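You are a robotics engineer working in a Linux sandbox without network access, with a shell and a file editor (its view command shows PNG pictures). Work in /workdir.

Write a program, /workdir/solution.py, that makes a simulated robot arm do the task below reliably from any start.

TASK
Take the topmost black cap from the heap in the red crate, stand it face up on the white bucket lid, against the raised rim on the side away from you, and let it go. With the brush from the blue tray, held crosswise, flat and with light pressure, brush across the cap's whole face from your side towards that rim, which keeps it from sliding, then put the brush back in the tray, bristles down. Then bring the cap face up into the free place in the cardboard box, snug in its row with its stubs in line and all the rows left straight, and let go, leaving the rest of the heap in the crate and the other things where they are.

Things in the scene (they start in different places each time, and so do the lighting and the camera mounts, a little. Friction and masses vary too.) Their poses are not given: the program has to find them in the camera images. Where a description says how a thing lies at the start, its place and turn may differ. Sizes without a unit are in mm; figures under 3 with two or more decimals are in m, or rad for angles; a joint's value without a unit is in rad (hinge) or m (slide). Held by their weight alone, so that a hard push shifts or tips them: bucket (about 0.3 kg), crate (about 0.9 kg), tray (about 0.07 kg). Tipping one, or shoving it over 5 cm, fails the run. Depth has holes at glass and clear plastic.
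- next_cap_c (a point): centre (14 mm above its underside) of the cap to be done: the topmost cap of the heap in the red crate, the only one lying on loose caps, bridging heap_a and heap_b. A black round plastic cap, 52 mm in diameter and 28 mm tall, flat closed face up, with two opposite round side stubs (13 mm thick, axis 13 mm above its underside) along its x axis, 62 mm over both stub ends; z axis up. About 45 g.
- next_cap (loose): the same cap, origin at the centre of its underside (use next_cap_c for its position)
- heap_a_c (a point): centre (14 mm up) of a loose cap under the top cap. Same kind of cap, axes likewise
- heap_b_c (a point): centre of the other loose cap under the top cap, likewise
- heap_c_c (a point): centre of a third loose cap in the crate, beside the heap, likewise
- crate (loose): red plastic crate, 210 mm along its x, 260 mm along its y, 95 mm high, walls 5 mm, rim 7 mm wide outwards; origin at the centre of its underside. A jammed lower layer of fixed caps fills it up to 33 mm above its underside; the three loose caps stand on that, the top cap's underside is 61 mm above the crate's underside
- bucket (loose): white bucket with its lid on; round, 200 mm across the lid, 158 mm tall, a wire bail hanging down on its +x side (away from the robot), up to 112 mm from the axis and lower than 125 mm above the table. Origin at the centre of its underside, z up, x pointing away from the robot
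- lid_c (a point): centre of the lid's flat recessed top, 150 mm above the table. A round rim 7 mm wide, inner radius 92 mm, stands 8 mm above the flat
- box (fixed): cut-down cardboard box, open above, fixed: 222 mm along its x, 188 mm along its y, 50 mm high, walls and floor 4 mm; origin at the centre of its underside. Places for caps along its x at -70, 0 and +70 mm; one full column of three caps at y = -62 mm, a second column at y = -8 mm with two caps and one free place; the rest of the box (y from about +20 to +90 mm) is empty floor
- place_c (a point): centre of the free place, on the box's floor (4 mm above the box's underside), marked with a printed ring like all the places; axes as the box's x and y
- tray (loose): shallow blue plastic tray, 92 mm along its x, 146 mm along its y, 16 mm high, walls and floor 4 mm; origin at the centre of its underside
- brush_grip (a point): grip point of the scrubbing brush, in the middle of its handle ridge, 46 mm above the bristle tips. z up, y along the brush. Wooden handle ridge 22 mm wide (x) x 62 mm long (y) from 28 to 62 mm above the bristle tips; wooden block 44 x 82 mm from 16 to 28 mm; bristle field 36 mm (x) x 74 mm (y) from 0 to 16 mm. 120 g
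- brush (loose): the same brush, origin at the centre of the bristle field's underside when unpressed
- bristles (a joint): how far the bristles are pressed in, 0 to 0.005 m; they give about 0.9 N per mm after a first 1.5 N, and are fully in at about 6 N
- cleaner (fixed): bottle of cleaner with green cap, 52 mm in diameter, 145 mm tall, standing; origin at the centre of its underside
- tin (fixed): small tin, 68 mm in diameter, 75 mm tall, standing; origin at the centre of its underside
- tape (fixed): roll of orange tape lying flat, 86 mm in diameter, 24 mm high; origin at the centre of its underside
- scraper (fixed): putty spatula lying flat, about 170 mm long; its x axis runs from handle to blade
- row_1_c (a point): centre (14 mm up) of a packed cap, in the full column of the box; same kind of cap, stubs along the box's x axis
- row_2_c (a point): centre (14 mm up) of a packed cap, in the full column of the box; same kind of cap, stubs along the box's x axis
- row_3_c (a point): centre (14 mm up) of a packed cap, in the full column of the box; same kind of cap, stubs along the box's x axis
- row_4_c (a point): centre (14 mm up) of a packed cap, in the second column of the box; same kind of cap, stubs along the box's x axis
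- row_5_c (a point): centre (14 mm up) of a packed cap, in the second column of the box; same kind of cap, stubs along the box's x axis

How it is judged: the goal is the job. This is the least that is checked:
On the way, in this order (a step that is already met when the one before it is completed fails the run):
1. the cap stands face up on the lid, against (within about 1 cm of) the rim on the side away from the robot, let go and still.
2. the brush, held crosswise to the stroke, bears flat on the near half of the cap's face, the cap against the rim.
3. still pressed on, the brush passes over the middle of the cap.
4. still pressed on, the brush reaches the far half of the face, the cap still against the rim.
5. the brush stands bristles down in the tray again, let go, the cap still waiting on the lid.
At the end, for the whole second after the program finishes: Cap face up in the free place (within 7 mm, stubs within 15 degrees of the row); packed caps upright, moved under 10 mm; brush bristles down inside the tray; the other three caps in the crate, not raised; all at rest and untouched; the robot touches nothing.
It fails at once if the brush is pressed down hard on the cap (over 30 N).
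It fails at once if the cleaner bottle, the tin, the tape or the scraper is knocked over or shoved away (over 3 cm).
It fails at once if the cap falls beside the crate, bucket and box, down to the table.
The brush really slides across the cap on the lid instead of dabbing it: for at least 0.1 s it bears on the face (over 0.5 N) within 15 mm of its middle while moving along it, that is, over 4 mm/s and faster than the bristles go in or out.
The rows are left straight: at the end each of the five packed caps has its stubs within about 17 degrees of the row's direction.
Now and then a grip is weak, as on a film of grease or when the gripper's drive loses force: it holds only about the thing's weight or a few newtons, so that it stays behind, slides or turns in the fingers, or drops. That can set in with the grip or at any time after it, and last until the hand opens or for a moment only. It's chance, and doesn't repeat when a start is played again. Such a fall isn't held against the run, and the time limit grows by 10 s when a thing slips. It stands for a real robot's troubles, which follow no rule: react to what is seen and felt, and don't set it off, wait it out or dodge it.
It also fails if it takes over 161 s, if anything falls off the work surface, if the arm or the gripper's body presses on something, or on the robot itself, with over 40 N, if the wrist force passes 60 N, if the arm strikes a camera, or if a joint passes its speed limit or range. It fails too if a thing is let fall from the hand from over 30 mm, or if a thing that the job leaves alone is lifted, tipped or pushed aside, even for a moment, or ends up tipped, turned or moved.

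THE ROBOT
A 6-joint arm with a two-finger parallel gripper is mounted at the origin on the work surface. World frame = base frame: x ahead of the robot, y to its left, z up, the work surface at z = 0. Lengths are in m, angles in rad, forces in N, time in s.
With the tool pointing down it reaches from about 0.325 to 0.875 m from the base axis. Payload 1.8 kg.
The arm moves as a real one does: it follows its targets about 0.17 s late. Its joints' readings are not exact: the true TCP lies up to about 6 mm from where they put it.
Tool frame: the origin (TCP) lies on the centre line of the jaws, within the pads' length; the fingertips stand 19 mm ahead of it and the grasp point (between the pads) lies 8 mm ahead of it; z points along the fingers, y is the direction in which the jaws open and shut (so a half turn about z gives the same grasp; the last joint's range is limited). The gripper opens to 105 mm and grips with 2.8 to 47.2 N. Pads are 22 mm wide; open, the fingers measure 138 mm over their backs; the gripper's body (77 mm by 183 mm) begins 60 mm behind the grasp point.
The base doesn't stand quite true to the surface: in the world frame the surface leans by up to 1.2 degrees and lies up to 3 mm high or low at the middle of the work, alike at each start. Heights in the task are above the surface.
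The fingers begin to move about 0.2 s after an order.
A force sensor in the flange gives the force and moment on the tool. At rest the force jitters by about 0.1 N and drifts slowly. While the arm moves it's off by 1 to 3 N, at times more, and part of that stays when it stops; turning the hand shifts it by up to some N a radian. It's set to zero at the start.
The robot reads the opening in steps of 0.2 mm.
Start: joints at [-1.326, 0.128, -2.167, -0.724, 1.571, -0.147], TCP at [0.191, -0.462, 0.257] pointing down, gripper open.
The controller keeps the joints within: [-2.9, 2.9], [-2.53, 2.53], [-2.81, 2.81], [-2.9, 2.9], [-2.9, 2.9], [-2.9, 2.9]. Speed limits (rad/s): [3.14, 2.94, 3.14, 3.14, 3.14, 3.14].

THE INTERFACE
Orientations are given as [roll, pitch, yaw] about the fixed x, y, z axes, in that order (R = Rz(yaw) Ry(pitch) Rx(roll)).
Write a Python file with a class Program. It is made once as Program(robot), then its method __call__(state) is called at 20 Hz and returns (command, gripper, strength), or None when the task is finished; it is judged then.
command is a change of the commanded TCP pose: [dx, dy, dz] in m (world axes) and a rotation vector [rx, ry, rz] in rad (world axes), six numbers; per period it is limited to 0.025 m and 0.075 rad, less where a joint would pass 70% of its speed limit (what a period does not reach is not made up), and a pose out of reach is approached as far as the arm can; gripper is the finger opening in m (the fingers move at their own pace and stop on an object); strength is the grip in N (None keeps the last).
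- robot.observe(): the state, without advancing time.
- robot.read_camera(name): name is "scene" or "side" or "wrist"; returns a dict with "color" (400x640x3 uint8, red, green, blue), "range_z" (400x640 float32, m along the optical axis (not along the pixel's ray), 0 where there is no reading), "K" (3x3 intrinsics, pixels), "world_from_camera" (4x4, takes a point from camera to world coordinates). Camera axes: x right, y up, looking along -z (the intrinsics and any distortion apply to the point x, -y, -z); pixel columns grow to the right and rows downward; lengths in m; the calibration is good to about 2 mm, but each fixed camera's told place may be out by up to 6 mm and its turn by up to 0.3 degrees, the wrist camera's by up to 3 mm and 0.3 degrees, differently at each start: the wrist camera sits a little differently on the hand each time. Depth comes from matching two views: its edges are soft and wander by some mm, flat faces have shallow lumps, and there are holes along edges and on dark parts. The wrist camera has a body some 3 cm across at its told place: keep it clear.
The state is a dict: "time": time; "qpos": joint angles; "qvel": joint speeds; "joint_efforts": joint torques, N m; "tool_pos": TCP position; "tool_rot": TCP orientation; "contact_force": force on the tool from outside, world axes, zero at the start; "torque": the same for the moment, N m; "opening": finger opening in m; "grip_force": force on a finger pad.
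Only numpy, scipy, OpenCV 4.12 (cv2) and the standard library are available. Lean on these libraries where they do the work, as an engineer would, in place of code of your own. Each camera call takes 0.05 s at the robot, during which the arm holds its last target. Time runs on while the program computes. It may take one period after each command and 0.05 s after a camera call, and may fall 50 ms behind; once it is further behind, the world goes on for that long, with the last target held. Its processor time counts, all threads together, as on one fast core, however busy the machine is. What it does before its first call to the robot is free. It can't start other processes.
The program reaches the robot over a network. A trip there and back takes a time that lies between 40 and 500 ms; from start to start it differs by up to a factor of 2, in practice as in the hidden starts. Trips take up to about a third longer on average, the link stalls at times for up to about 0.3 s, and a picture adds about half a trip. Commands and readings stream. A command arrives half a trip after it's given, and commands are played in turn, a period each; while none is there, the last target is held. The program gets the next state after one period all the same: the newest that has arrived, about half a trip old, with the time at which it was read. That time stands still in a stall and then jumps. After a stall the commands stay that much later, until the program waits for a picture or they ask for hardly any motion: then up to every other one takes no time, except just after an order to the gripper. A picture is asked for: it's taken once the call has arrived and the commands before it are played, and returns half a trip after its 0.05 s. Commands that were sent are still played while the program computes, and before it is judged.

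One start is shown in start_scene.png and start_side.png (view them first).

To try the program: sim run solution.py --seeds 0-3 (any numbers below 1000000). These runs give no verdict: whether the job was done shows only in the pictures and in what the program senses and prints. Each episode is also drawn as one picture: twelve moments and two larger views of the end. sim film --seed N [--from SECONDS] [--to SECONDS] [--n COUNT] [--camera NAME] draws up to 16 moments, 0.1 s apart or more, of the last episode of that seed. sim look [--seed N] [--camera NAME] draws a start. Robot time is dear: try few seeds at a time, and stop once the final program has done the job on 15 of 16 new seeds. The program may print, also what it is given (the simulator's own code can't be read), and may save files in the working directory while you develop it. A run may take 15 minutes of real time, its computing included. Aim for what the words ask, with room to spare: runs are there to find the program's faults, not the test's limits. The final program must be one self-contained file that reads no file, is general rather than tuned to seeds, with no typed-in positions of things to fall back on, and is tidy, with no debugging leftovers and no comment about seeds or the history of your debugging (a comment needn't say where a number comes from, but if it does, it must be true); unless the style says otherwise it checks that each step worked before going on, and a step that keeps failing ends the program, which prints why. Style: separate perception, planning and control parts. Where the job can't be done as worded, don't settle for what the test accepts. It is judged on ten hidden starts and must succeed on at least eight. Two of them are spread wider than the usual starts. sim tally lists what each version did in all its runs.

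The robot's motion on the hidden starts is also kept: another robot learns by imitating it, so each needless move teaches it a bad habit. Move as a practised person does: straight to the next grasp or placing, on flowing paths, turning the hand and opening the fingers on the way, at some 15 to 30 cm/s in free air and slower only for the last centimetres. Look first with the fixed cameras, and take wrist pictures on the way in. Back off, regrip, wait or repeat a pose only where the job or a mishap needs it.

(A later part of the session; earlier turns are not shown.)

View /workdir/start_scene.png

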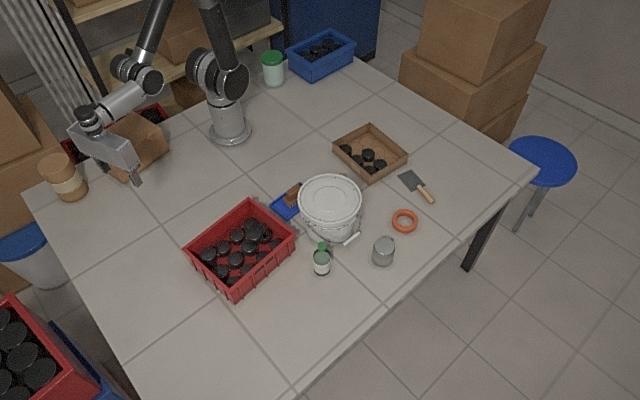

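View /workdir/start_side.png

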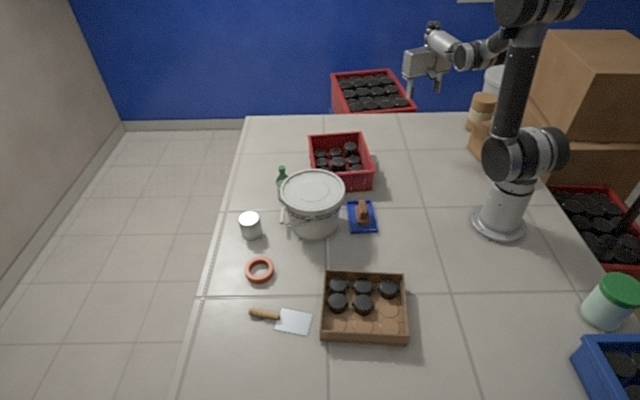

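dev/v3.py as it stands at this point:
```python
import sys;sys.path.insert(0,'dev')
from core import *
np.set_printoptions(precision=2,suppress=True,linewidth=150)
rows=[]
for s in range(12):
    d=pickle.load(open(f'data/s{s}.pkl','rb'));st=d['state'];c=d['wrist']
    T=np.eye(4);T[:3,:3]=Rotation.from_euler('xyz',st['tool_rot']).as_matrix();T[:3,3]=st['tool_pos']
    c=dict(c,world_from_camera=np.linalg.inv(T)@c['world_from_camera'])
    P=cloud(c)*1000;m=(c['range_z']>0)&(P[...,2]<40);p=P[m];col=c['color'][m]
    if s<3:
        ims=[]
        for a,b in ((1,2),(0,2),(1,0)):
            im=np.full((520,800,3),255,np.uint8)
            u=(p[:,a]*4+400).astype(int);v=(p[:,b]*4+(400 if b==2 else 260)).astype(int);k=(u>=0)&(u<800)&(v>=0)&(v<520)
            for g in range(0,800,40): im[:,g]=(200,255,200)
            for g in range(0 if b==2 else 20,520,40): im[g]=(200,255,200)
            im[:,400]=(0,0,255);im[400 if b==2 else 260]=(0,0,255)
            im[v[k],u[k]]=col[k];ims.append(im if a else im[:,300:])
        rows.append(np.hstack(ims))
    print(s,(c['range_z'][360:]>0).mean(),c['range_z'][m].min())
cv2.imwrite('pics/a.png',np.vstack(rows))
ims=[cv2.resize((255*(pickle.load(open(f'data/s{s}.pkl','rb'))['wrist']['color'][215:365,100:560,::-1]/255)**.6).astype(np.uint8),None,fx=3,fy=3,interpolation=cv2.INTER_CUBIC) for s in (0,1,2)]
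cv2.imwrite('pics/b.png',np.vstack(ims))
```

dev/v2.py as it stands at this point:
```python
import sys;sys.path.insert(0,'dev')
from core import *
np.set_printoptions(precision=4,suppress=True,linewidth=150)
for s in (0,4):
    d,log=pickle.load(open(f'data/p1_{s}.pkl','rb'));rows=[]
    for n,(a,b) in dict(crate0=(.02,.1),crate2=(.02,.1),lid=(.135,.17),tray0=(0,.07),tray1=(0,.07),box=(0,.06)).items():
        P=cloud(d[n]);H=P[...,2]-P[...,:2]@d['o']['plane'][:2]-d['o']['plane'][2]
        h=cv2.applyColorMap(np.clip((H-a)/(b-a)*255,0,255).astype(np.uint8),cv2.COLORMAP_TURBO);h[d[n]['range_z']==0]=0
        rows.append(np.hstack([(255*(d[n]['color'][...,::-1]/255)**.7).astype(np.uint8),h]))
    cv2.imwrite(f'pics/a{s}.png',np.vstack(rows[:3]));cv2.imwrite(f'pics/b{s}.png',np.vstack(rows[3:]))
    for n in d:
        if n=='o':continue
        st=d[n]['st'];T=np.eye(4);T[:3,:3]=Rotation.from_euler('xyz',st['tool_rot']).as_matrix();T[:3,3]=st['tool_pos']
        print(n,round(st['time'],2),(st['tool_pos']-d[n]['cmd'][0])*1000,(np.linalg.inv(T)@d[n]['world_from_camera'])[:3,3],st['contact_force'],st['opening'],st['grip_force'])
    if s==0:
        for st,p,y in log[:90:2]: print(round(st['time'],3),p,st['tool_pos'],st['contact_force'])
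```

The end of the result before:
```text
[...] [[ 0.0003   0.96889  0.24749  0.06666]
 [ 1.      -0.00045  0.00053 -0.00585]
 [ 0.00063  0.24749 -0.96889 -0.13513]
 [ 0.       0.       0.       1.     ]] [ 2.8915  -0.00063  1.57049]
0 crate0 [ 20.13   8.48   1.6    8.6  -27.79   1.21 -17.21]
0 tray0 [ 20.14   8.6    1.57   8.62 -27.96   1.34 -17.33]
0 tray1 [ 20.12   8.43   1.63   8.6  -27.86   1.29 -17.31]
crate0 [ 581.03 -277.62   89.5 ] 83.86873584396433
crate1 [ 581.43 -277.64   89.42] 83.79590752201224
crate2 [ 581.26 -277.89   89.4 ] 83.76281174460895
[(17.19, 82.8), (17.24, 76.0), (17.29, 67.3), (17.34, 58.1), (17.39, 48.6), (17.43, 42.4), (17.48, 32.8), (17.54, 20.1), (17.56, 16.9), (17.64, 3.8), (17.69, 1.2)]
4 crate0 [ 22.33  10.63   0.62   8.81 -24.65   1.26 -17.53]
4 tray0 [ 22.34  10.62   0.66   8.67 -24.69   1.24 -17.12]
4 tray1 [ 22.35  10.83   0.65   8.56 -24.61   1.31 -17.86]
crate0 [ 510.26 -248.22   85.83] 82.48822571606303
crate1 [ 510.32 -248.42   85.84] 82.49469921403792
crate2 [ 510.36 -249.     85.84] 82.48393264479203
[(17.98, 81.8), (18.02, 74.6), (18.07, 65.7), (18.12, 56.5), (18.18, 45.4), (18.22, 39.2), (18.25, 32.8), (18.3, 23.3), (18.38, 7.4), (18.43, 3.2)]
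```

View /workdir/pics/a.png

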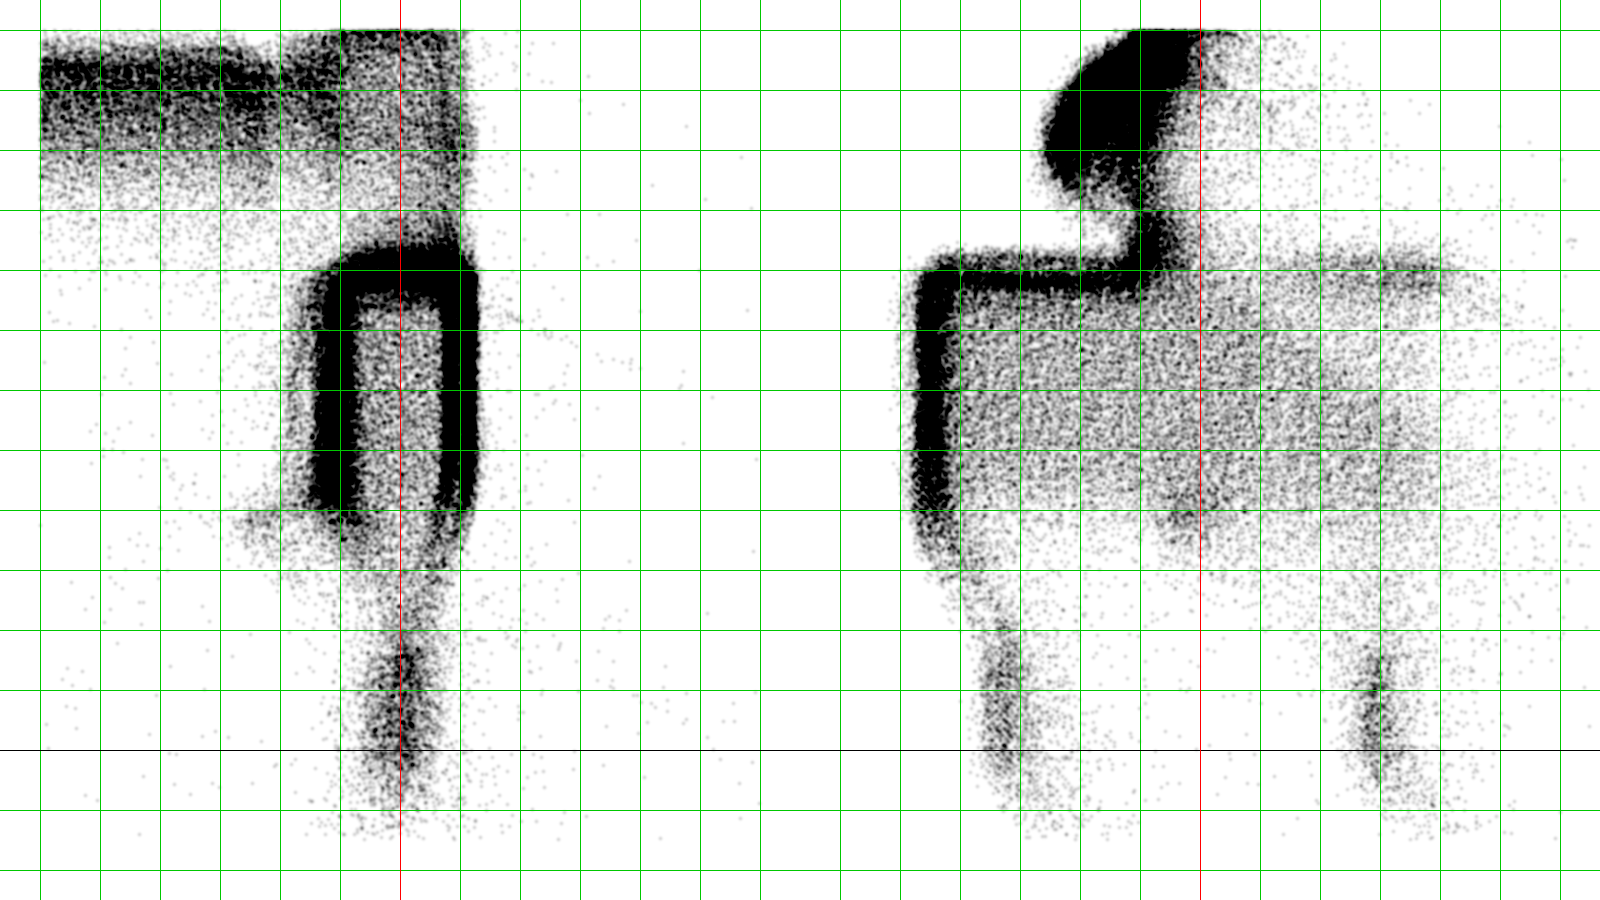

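```bash
cd /workdir; cat > dev/p0_head.py <<'E'
"""Brush a cap from the crate on the bucket lid, then pack it into the box.

The parts are: geometry, perception (pictures to poses), planning (poses to grasps and
paths), control (paths to commands) and the task, which strings them together.
Poses are 4x4 matrices in the table frame, whose z = 0 is the measured work surface.
"""
from collections import deque, namedtuple

import cv2
import numpy as np
from scipy import ndimage
from scipy.optimize import least_squares
from scipy.spatial.transform import Rotation

cv2.setNumThreads(1)

# The things.
CAP_RADIUS, CAP_HEIGHT = 0.026, 0.028
TOP_CAP_LEVEL = 0.061
CRATE_HALF, CRATE_HEIGHT = np.array([0.105, 0.130]), 0.095
LID_LEVEL, BUCKET_HEIGHT, BUCKET_RADIUS, RIM_RADIUS = 0.150, 0.158, 0.100, 0.092
BOX_HALF, BOX_HEIGHT, FLOOR = np.array([0.111, 0.094]), 0.050, 0.004
PLACES_X, FULL_COLUMN_Y, OPEN_COLUMN_Y = (-0.070, 0.0, 0.070), -0.062, -0.008
TRAY_HALF = np.array([0.046, 0.073])
BRUSH_HEIGHT, RIDGE_WIDTH, RIDGE_LENGTH = 0.062, 0.022, 0.062

# The hand, in the tool frame.
FINGERTIP, FINGER_THICKNESS, FINGER_HALF_WIDTH = 0.019, 0.0165, 0.011
BODY_FACE_X, PAD_TOP_Z = 0.0210, -0.0269
PERIOD = 0.05


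class StepFailed(Exception):
    """A step did not work; it may be tried again."""


# ---------------------------------------------------------------------------- geometry

def pose(x=0.0, y=0.0, z=0.0, yaw=0.0, pitch=0.0, roll=0.0):
    matrix = np.eye(4)
    matrix[:3, :3] = Rotation.from_euler("xyz", [roll, pitch, yaw]).as_matrix()
    matrix[:3, 3] = x, y, z
    return matrix


inverse = np.linalg.inv
DOWN = pose(roll=np.pi)
TOOL_FROM_CAMERA = pose(0.06665, -0.00587, -0.13513, yaw=1.5705, pitch=-0.0006, roll=2.8915)


def transform(matrix, points):
    return points @ matrix[:3, :3].T + matrix[:3, 3]


def local(frame, points):
    return (points - frame[:3, 3]) @ frame[:3, :3]


def raised(frame, dz):
    return pose(z=dz) @ frame


def at_height(frame, z):
    return raised(frame, z - frame[2, 3])


def yaw_of(frame):
    return np.arctan2(frame[1, 0], frame[0, 0])


def tilt_of(frame):
    return np.arccos(np.clip(frame[2, 2], -1, 1))


def levelled(frame):
    return pose(*frame[:3, 3], yaw=yaw_of(frame))


def wrap(angle, period=2 * np.pi):
    return (angle + period / 2) % period - period / 2


def distance_xy(a, b):
    return np.linalg.norm(a[:2, 3] - b[:2, 3])


def block_distance(*excess):
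    """Signed distance to a block, from how far a point exceeds its half size on each axis."""
    excess = np.array(excess)
    return np.linalg.norm(np.maximum(excess, 0), axis=0) + np.minimum(excess.max(axis=0), 0)


def cap_distance(points):
    x, y, z = points.T
    body = block_distance(np.hypot(x, y) - CAP_RADIUS, abs(z - 0.014) - 0.014)
    stubs = block_distance(np.hypot(y, z - 0.013) - 0.0065, abs(x) - 0.031)
    return np.minimum(body, stubs)


def brush_distance(points):
    x, y, z = abs(points[:, 0]), abs(points[:, 1]), points[:, 2]
    ridge = block_distance(x - RIDGE_WIDTH / 2, y - RIDGE_LENGTH / 2, abs(z - 0.042) - 0.020)
    block = block_distance(x - 0.022, y - 0.041, abs(z - 0.022) - 0.006)
    bristles = block_distance(x - 0.018, y - 0.037, abs(z - 0.011) - 0.011)
    return np.minimum.reduce([ridge, block, bristles])


def lid_distance(points):
    radius, z = np.hypot(points[:, 0], points[:, 1]), points[:, 2]
    flat = block_distance(radius - 0.099, abs(z + 0.01) - 0.01)
    rim = block_distance(abs(radius - RIM_RADIUS - 0.0035) - 0.0035, abs(z) - 0.008)
    return np.minimum(flat, rim)


def packed_places(free_x):
    return ([(x, FULL_COLUMN_Y) for x in PLACES_X]
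            + [(x, OPEN_COLUMN_Y) for x in PLACES_X if x != free_x])


def box_distance(points, free_x):
    """Distance to the box with its five packed caps."""
    x, y, z = points.T
    outline = block_distance(abs(x) - BOX_HALF[0], abs(y) - BOX_HALF[1])
    walls = block_distance(abs(outline + FLOOR / 2) - FLOOR / 2, z - BOX_HEIGHT)
    floor = block_distance(outline, z - FLOOR)
    places = np.array([(px, py, FLOOR) for px, py in packed_places(free_x)])
    nearest = np.hypot(x - places[:, :1], y - places[:, 1:2]).argmin(axis=0)
    return np.minimum.reduce([walls, floor, cap_distance(points - places[nearest])])


E
cat > dev/p1_perc.py <<'E'
# -------------------------------------------------------------------------- perception

View = namedtuple("View", "points colours tool")
Layout = namedtuple("Layout", "crate cap lid tray brush box free_x")

MAP_ORIGIN, MAP_SHAPE, MAP_CELL = np.array([0.18, -0.72]), (210, 360), 0.004


def unproject(picture, frame_from_camera):
    """The picture's points in the given frame, and their colours."""
    depth = cv2.medianBlur(picture["range_z"], 3)
    rows, columns = np.nonzero(depth > 0)
    z, k = depth[rows, columns], picture["K"]
    points = np.c_[(columns - k[0, 2]) / k[0, 0] * z, (k[1, 2] - rows) / k[1, 1] * z, -z]
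    colours = cv2.blur(picture["color"], (3, 3))[rows, columns] + 4.0
    return transform(frame_from_camera, points), colours


def thinned(points, count):
    return points[::max(1, len(points) // count)]


def is_red(colours):
    return colours[:, 0] > 1.5 * colours[:, 1]


def is_blue(colours):
    return colours[:, 2] > 1.3 * colours[:, 0]


def is_brown(colours):
    return (colours[:, 0] > 1.28 * colours[:, 2]) & (colours[:, 1] > 1.06 * colours[:, 2])


def is_grey(colours):
    return colours.max(axis=1) < 1.28 * colours.min(axis=1)


def between(values, low, high):
    return (values > low) & (values < high)


def fit_table(points):
    """The frame of the work surface among the given points."""
    points = thinned(points, 6000)
    design = np.c_[points[:, :2], np.ones(len(points))]
    inside = abs(points[:, 2]) < 0.03
    for tolerance in (0.012, 0.006, 0.004, 0.004):
        plane = np.linalg.lstsq(design[inside], points[inside, 2], rcond=None)[0]
        inside = abs(design @ plane - points[:, 2]) < tolerance
    return plane


def plane_frame(plane):
    return pose(z=plane[2], pitch=-np.arctan(plane[0]), roll=np.arctan(plane[1]))


def top_view(points):
    """Which cells of the work area hold any of the points."""
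    cells = np.round((points[:, :2] - MAP_ORIGIN) / MAP_CELL).astype(int)
    cells = cells[np.all((cells >= 0) & (cells < MAP_SHAPE), axis=1)]
    grid = np.zeros(MAP_SHAPE, np.float32)
    grid[cells[:, 0], cells[:, 1]] = 1
    return cv2.morphologyEx(grid, cv2.MORPH_CLOSE, np.ones((3, 3), np.uint8))


def match_top_view(layers, template, reach, yaws=(0.0,), around=None):
    """Slide and turn a template over top views; returns the best score (up to 1) and pose.

    template(x, y) gives a weight image for each layer, and is zero beyond `reach`.
    `around` is a pose and a distance to which the search is limited.
    """
    half = int(np.ceil(reach / MAP_CELL))
    u, v = np.mgrid[-half:half + 1, -half:half + 1] * MAP_CELL
    low, high = np.zeros(2, int), np.array(MAP_SHAPE)
    if around is not None:
        centre = (around[0][:2, 3] - MAP_ORIGIN) / MAP_CELL
        low = np.clip(centre - around[1] / MAP_CELL, 0, high - 1).astype(int)
        high = np.clip(centre + around[1] / MAP_CELL + 1, low + 1, high).astype(int)
    windows = [np.pad(layer, half)[low[0]:high[0] + 2 * half, low[1]:high[1] + 2 * half]
               for layer in layers]
    best = -np.inf, None
    for yaw in yaws:
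        c, s = np.cos(yaw), np.sin(yaw)
        weights = np.array(template(c * u + s * v, c * v - s * u), np.float32)
        score = sum(cv2.matchTemplate(window, weight, cv2.TM_CCORR)
                    for window, weight in zip(windows, weights)) / weights[weights > 0].sum()
        if score.max() > best[0]:
            cell = low + np.unravel_index(score.argmax(), score.shape)
            best = score.max(), pose(*(MAP_ORIGIN + cell * MAP_CELL), yaw=yaw)
    return best


def in_rectangle(x, y, half):
    return (abs(x) < half[0]) & (abs(y) < half[1])


def filled(outside, margin):
    """Template weights: for a shape given by its signed distance, and against its margin."""
    return (outside < 0) - 0.5 * between(outside, 0, margin)


def disc_template(radius):
    return lambda x, y: [filled(np.hypot(x, y) - radius, 0.012)]


def rectangle_template(half):
    return lambda x, y: [filled(np.maximum(abs(x) - half[0], abs(y) - half[1]), 0.012)]


def crate_template(x, y):
    return [abs(np.maximum(abs(x) - CRATE_HALF[0], abs(y) - CRATE_HALF[1])) < 0.008]


def packed_box_template(free_x):
    def template(x, y):
        caps = np.any([np.hypot(x - px, y - py) < CAP_RADIUS
                       for px, py in packed_places(free_x)], axis=0)
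        return [rectangle_template(BOX_HALF)(x, y)[0] * ~caps,
                2.0 * caps - (in_rectangle(x, y, BOX_HALF - 0.01) & ~caps)]
    return template


def required(name, match, least):
    score, found = match
    if score < least:
        raise StepFailed(f"the {name} is not to be seen")
    return found


def find_layout(view):
    """Rough poses of all the things, from the fixed cameras' points."""
    points, colours, _ = view
    height = points[:, 2]
    half_turn = np.radians(np.arange(-90, 90, 6))

    def layer(low, high, kind=True):
        return top_view(points[between(height, low, high) & kind])

    lid = required("bucket", match_top_view(
        [layer(0.14, 0.17)], disc_template(BUCKET_RADIUS), 0.115), 0.5)
    crate = required("crate", match_top_view(
        [layer(0.08, 0.11, is_red(colours))], crate_template, 0.185, half_turn), 0.3)
    in_crate = in_rectangle(*local(crate, points)[:, :2].T, CRATE_HALF - 0.015)
    cap = required("top cap", match_top_view(
        [layer(0.075, 0.10, in_crate & ~is_red(colours))], disc_template(CAP_RADIUS), 0.04), 0.25)

    blue, brown = layer(-0.01, 0.03, is_blue(colours)), is_brown(colours)
    tray = required("tray", match_top_view(
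        [blue], rectangle_template(TRAY_HALF), 0.105, half_turn), 0.25)
    brush = required("brush", match_top_view(
        [layer(0.045, 0.08, brown)], rectangle_template((RIDGE_WIDTH / 2, RIDGE_LENGTH / 2)),
        0.05, [yaw_of(tray)], (tray, 0.04)), 0.1)

    cardboard = layer(-0.01, 0.06, brown & ~in_crate)
    caps = layer(0.018, 0.042, is_grey(colours))
    rough = required("box", match_top_view(
        [cardboard], rectangle_template(BOX_HALF), 0.165, half_turn[::2]), 0.3)
    yaws = yaw_of(rough) + np.radians(np.add.outer([0, 90, 180, 270], [-8, -4, 0, 4, 8])).ravel()
    matches = {x: match_top_view([cardboard, caps], packed_box_template(x), 0.165, yaws,
                                 (rough, 0.03)) for x in PLACES_X}
    free_x = max(matches, key=lambda x: matches[x][0])
    box = required("box with its caps", matches[free_x], 0.3)
    return Layout(crate, raised(cap, TOP_CAP_LEVEL), raised(lid, LID_LEVEL), tray,
                  raised(brush, FLOOR), box, free_x)


def wrist_mount_error(points, opening):
    """How far the hand's own faces appear from where they are, in the tool frame."""
    x, y, z = points[points[:, 2] < 0].T
    dx = np.median(x[between(z, -0.086, -0.079) & (abs(y) < 0.04)]) - BODY_FACE_X
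    central = abs(x - dx) < 0.005
    shanks = central & between(z, -0.052, -0.036)
    dy = (np.median(y[shanks & (y < 0)]) + np.median(y[shanks & (y > 0)])) / 2
    pads = central & between(abs(y - dy) - opening / 2, 0.003, 0.007)
    dz = np.median(z[pads & (abs(z - PAD_TOP_Z) < 0.007)]) - PAD_TOP_Z
    error = np.array([dx, dy, dz])
    return error if np.all(abs(error) < 0.006) else np.zeros(3)


class Eyes:
    """Takes pictures and turns them into points in the table frame."""

    def __init__(self, robot):
        self.robot = robot
        self.table = None
        self.mount_error = None

    def fixed_view(self):
        """Both fixed cameras' points, each levelled and colour-balanced on the table."""
        planes, all_points, all_colours = [], [], []
        for name in ("scene", "side"):
            picture = self.robot.read_camera(name)
            points, colours = unproject(picture, picture["world_from_camera"])
            near = (between(points[:, 0], 0.2, 1.0) & (abs(points[:, 1]) < 0.7)
                    & between(points[:, 2], -0.05, 0.22))
            planes.append(fit_table(points[near]))
            points, colours = local(plane_frame(planes[-1]), points[near]), colours[near]
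            table_colour = np.median(thinned(colours[abs(points[:, 2]) < 0.004], 2000), axis=0)
            all_points.append(points)
            all_colours.append(colours / table_colour)
        if self.table is None:
            self.table = plane_frame(np.mean(planes, axis=0))
        return View(np.vstack(all_points), np.vstack(all_colours), None)

    def wrist_view(self):
        """The wrist camera's points without the hand's own, and the tool pose they belong to."""
        picture = self.robot.read_camera("wrist")
        opening = self.robot.observe()["opening"]
        points, colours = unproject(picture, TOOL_FROM_CAMERA)
        if self.mount_error is None:
            self.mount_error = wrist_mount_error(points, opening)
        points -= self.mount_error
        x, y, z = abs(points[:, 0]), abs(points[:, 1]), points[:, 2]
        finger = ((x < FINGER_HALF_WIDTH + 0.003) & (z < FINGERTIP + 0.002)
                  & between(y - opening / 2, -0.002, FINGER_THICKNESS + 0.003))
        keep = ~finger & between(z, -0.024, 0.45)
        tool = inverse(self.table) @ picture["world_from_camera"] @ inverse(TOOL_FROM_CAMERA)
        return View(transform(tool, points[keep]), colours[keep], tool)


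def register(points, distance, guess, free=(0, 1, 2, 3, 4, 5), scales=(0.003, 0.0007)):
    """Fit a shape to points. `free` picks among x, y, z, and turns about its x, y, z axes."""
    if len(points) < 50:
        raise StepFailed("too few points to fit a shape")
    points, free = local(guess, points), list(free)

    def motion(values):
        full = np.zeros(6)
        full[free] = values
        matrix = np.eye(4)
        matrix[:3, :3], matrix[:3, 3] = cv2.Rodrigues(full[3:] / 0.04)[0], full[:3]
        return matrix

    values = np.zeros(len(free))
    for scale in scales:
        values = least_squares(lambda v: distance(local(motion(v), points)) / scale, values,
                               loss="cauchy", x_scale=0.003, ftol=1e-3, max_nfev=15).x
    return guess @ motion(values)


def misfit(points, distance, frame):
    return np.mean(np.log1p((distance(local(frame, points)) / 0.001) ** 2))


def points_near(points, distance, frame, margin):
    points = points[np.all(abs(points - frame[:3, 3]) < 0.18, axis=1)]
    return points[distance(local(frame, points)) < margin]


def fit_cap(points, guess):
    """The pose of a cap whose flat top is within some millimetres of where `guess` has it."""
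    inner = local(guess, points)
    near = (np.hypot(inner[:, 0], inner[:, 1]) < 0.04) & between(inner[:, 2], 0.008, 0.04)
    points = points[near]
    cap = register(thinned(points, 900), cap_distance, guess, free=(0, 1, 2, 3, 4))
    inner = local(cap, points)
    radius = np.hypot(inner[:, 0], inner[:, 1])
    face = points[(radius < CAP_RADIUS) & (abs(inner[:, 2] - CAP_HEIGHT) < 0.0015)]
    area = cv2.contourArea(cv2.convexHull(local(cap, face)[:, :2].astype(np.float32))
                           ) if len(face) > 50 else 0
    if area < 0.55 * np.pi * CAP_RADIUS ** 2:
        raise StepFailed("no cap face where one was expected")
    fringe = points[between(radius, 0.0275, 0.033) & between(inner[:, 2], 0.012, 0.022)]
    if len(fringe):
        turns = [cap @ pose(yaw=yaw) for yaw in np.radians(np.arange(-90, 90, 5))]
        cap = min(turns, key=lambda turn: misfit(fringe, cap_distance, turn))
    edge = points[between(radius, 0.022, 0.034)]
    return register(thinned(edge, 1500), cap_distance, cap, free=(0, 1, 5), scales=(0.001,))


def find_standing_cap(view, guess, reach=0.03):
    """A cap standing at about the height of `guess` and within `reach` of it."""
    points = view.points[~is_red(view.colours)]
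    top = points[abs(points[:, 2] - guess[2, 3] - CAP_HEIGHT) < 0.011]
    centre = required("cap", match_top_view(
        [top_view(top)], disc_template(CAP_RADIUS), 0.04, around=(guess, reach)), 0.45)
    face = top[np.linalg.norm(top[:, :2] - centre[:2, 3], axis=1) < 0.02]
    return fit_cap(points, raised(centre, np.median(face[:, 2]) - CAP_HEIGHT))


def fit_lid(view, guess):
    inner = local(guess, view.points)
    radius = np.hypot(inner[:, 0], inner[:, 1])
    near = abs(inner[:, 2]) < 0.02
    flat = view.points[near & (radius < 0.07)]
    if len(flat) < 500:
        raise StepFailed("the lid is not to be seen")
    lid = at_height(levelled(guess), np.median(flat[:, 2]))
    top = view.points[(radius < 0.13) & between(view.points[:, 2] - lid[2, 3], -0.004, 0.012)]
    rim = top[top[:, 2] > lid[2, 3] + 0.003]
    lid = register(thinned(rim, 800), lid_distance, lid, free=(0, 1), scales=(0.008, 0.002))
    return register(np.vstack([thinned(rim, 1000), thinned(top, 800)]), lid_distance, lid,
                    free=(0, 1, 2, 3, 4), scales=(0.0007,))


def fit_brush(view, guess):
    """The pose of the brush, held or standing, near `guess`."""
    points = points_near(view.points[is_brown(view.colours)], brush_distance, guess, 0.025)
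    points = thinned(points, 1000)
    brush = register(points, brush_distance, guess, scales=(0.008, 0.002, 0.0007))
    if np.mean(abs(brush_distance(local(brush, points))) < 0.002) < 0.55:
        raise StepFailed("the brush is not where it was expected")
    return brush


def find_standing_brush(view, guess):
    wood = view.points[is_brown(view.colours)]
    ridge = wood[abs(wood[:, 2] - guess[2, 3] - BRUSH_HEIGHT) < 0.012]
    centre = required("brush", match_top_view(
        [top_view(ridge)], rectangle_template((RIDGE_WIDTH / 2, RIDGE_LENGTH / 2)), 0.05,
        np.radians(np.arange(-90, 90, 6)), (guess, 0.04)), 0.4)
    top = ridge[np.linalg.norm(ridge[:, :2] - centre[:2, 3], axis=1) < 0.015]
    return fit_brush(view, raised(centre, np.median(top[:, 2]) - BRUSH_HEIGHT))


def fit_box(view, guess, free_x):
    def distance(points):
        return box_distance(points, free_x)

    inner = local(guess, view.points)
    near = in_rectangle(inner[:, 0], inner[:, 1], BOX_HALF + 0.015) & (inner[:, 2] < 0.06)
    floor = view.points[near & is_brown(view.colours) & (inner[:, 2] < 0.018)]
    if len(floor) < 500:
        raise StepFailed("the box is not to be seen")
    box = at_height(levelled(guess), np.median(floor[:, 2]) - FLOOR)
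    upper = thinned(view.points[near & (view.points[:, 2] > box[2, 3] + 0.012)], 1500)
    box = register(upper, distance, box, free=(0, 1, 5), scales=(0.008, 0.002))
    box = register(np.vstack([upper, thinned(floor, 400)]), distance, box, scales=(0.0007,))
    if np.mean(abs(distance(local(box, upper))) < 0.003) < 0.6:
        raise StepFailed("the box and its caps do not look as expected")
    return box


E
cat > dev/t1.py <<'E'
import pickle,time
exec(open('dev/p0_head.py').read()+open('dev/p1_perc.py').read())
np.set_printoptions(precision=1,suppress=True,linewidth=170)
def f(T): return '(%.1f %.1f %.1f y%.1f t%.1f)'%(*(T[:3,3]*1000),np.degrees(yaw_of(T)),np.degrees(tilt_of(T)))
class Fake:
    def __init__(s,d): s.d=d;s.k='wrist'
    def read_camera(s,n): return s.d[s.k if n=='wrist' else n]
    def observe(s): return s.d[s.k]['st']
def tm(name,fn,*a):
    t=time.process_time();r=fn(*a);print('  ',name,f(r),'%.0f ms'%((time.process_time()-t)*1000));return r
if __name__=='__main__':
  for s in range(12):
    e=Eyes(Fake(pickle.load(open(f'data/s{s}.pkl','rb'))));t=time.process_time();v=e.fixed_view();t1=time.process_time();L=find_layout(v)
    p=local(L.lid,v.points);b=p[between(np.hypot(p[:,0],p[:,1]),.103,.125)&between(p[:,2],-.13,-.06)&(p[:,0]>.07)&(abs(p[:,1])<.06)]
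    print(s,'%.2f %.2f'%(t1-t,time.process_time()-t1),*[f(x).replace('.0','') for x in L[:-1]],L.free_x,'az %.0f bail %.0f'%(np.degrees(np.arctan2(L.lid[1,3],L.lid[0,3])),np.degrees(np.median(np.arctan2(b[:,1],b[:,0])))))
  for s in (0,4):
    d,_=pickle.load(open(f'data/p1_{s}.pkl','rb'));r=Fake(d);e=Eyes(r);L=find_layout(e.fixed_view());print(s)
    def V(k): r.k=k;return e.wrist_view()
    for k in ('crate0','crate1','crate2'): tm(k,find_standing_cap,V(k),L.cap)
    for k in ('lid','tray0'):
      try: tm(k,fit_lid,V(k),L.lid)
      except StepFailed as x: print(x)
    for k in ('tray0','tray1'): tm(k,find_standing_brush,V(k),L.brush)
    v=V('box');B=tm('box',fit_box,v,L.box,L.free_x)
    for x,y in packed_places(L.free_x):
      try: print(x,y,f(inverse(B)@find_standing_cap(v,B@pose(x,y,FLOOR),.008)))
      except StepFailed as z: print(z)
E
OMP_NUM_THREADS=1 OPENBLAS_NUM_THREADS=1 python3 dev/t1.py
```

```text
0 0.34 1.02 (556 -336 0 y0 t0) (576 -280 61 y0 t0) (712 64 150 y0 t0) (488 80 0 y-6 t0) (488 92 4 y-6 t0) (548 404 0 y10 t0) -0.07 az 5 bail 5
1 0.41 0.89 (480 -264 0 y6 t0) (480 -212 61 y0 t0) (696 -48 150 y0 t0) (416 104 0 y-6 t0) (424 120 4 y-6 t0) (472 364 0 y2 t0) 0.07 az -4 bail -0
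2 0.16 0.95 (492 -388 0 y-6 t0) (480 -332 61 y0 t0) (532 92 150 y0 t0) (548 -108 0 y0 t0) (552 -116 4 y0 t0) (556 404 0 y2 t0) 0.0 az 10 bail -1
3 0.09 1.06 (536 -304 0 y0 t0) (520 -256 61 y0 t0) (648 24 150 y0 t0) (448 -48 0 y0 t0) (444 -44 4 y0 t0) (520 284 0 y-2 t0) 0.07 az 2 bail -1
4 0.13 1.21 (528 -308 0 y6 t0) (508 -252 61 y0 t0) (600 -4 150 y0 t0) (440 56 0 y0 t0) (440 52 4 y0 t0) (500 288 0 y-2 t0) -0.07 az -0 bail -0
5 0.17 1.20 (500 -248 0 y0 t0) (484 -196 61 y0 t0) (584 140 150 y0 t0) (436 0 0 y0 t0) (440 16 4 y0 t0) (492 408 0 y-6 t0) -0.07 az 13 bail -2
6 0.18 1.24 (616 -252 0 y6 t0) (600 -208 61 y0 t0) (704 68 150 y0 t0) (532 8 0 y-6 t0) (532 -12 4 y-6 t0) (396 276 0 y-10 t0) -0.07 az 6 bail 3
7 0.17 1.21 (424 -248 0 y-12 t0) (460 -200 61 y0 t0) (680 -84 150 y0 t0) (424 8 0 y-6 t0) (428 0 4 y-6 t0) (476 236 0 y-2 t0) -0.07 az -7 bail -2
8 0.17 1.17 (544 -224 0 y0 t0) (536 -176 61 y0 t0) (684 44 150 y0 t0) (452 44 0 y6 t0) (452 44 4 y6 t0) (460 252 0 y-6 t0) -0.07 az 4 bail 1
9 0.16 1.25 (532 -256 0 y6 t0) (568 -208 61 y0 t0) (688 -12 150 y0 t0) (504 20 0 y-6 t0) (504 0 4 y-6 t0) (424 428 0 y6 t0) 0.0 az -1 bail 1
10 0.16 1.28 (448 -396 0 y6 t0) (488 -348 61 y0 t0) (596 -108 150 y0 t0) (412 128 0 y6 t0) (412 144 4 y6 t0) (584 412 0 y22 t0) 0.0 az -10 bail -2
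11 0.17 1.25 (476 -400 0 y-6 t0) (468 -340 61 y0 t0) (676 100 150 y0 t0) (448 56 0 y0 t0) (444 44 4 y0 t0) (556 380 0 y-6 t0) -0.07 az 8 bail 7
0
   crate0 (581.1 -276.6 55.1 y17.6 t0.4) 89 ms
   crate1 (581.3 -276.8 55.0 y17.9 t0.5) 79 ms
   crate2 (581.2 -276.8 55.0 y18.2 t0.3) 76 ms
   lid (713.8 65.4 143.3 y-0.0 t0.2) 53 ms
   tray0 (712.7 65.8 145.2 y-0.0 t0.6) 55 ms
   tray0 (489.3 92.9 -2.0 y-10.4 t0.7) 166 ms
   tray1 (486.6 92.4 -2.0 y-9.6 t0.5) 174 ms
   box (548.0 403.6 -8.2 y10.0 t0.4) 107 ms
-0.07 -0.062 (-69.5 -62.9 3.9 y3.1 t0.3)
0.0 -0.062 (-0.3 -63.9 3.9 y1.9 t0.5)
0.07 -0.062 (69.3 -63.8 3.8 y3.7 t0.4)
0.0 -0.008 (-0.1 -11.5 3.6 y4.5 t0.6)
0.07 -0.008 (70.9 -11.5 3.4 y-6.4 t0.6)
4
   crate0 (508.7 -247.9 56.2 y2.1 t0.4) 73 ms
   crate1 (508.8 -248.4 56.2 y3.7 t0.3) 75 ms
   crate2 (508.8 -248.6 56.2 y3.5 t0.3) 76 ms
   lid (599.4 -0.4 145.3 y0.0 t0.2) 55 ms
   tray0 (599.4 1.0 145.9 y-0.0 t0.1) 54 ms
   tray0 (437.7 53.3 -0.1 y-3.8 t0.1) 169 ms
   tray1 (435.3 51.0 -0.0 y-2.9 t0.4) 169 ms
   box (500.1 291.0 -5.4 y0.4 t0.4) 121 ms
-0.07 -0.062 (-69.4 -63.9 3.9 y4.4 t1.1)
0.0 -0.062 (0.0 -62.3 3.8 y1.5 t0.4)
0.07 -0.062 (70.7 -63.8 3.9 y-1.6 t0.7)
0.0 -0.008 (-0.7 -10.3 3.6 y2.0 t0.6)
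0.07 -0.008 (70.5 -10.9 3.5 y-7.2 t0.3)
```

```bash
cd /workdir; cat > dev/t2.py <<'E'
exec(open('dev/t1.py').read().split("if __name__")[0])
ims=[]
for s in range(12):
    v=Eyes(Fake(pickle.load(open(f'data/s{s}.pkl','rb')))).fixed_view();p,c,_=v;h=p[:,2]
    a=top_view(p[between(h,-.01,.06)&is_brown(c)]);b=top_view(p[between(h,.018,.042)&is_grey(c)]);d=top_view(p[between(h,-.01,.03)&is_blue(c)])
    ims.append(cv2.resize((np.dstack([d,b,a])*255).astype(np.uint8)[::-1,::-1],None,fx=1.5,fy=1.5))
cv2.imwrite('pics/a.png',np.vstack([np.hstack(ims[i*3:i*3+3]) for i in range(4)]))
E
python3 dev/t2.py
```

View /workdir/pics/a.png

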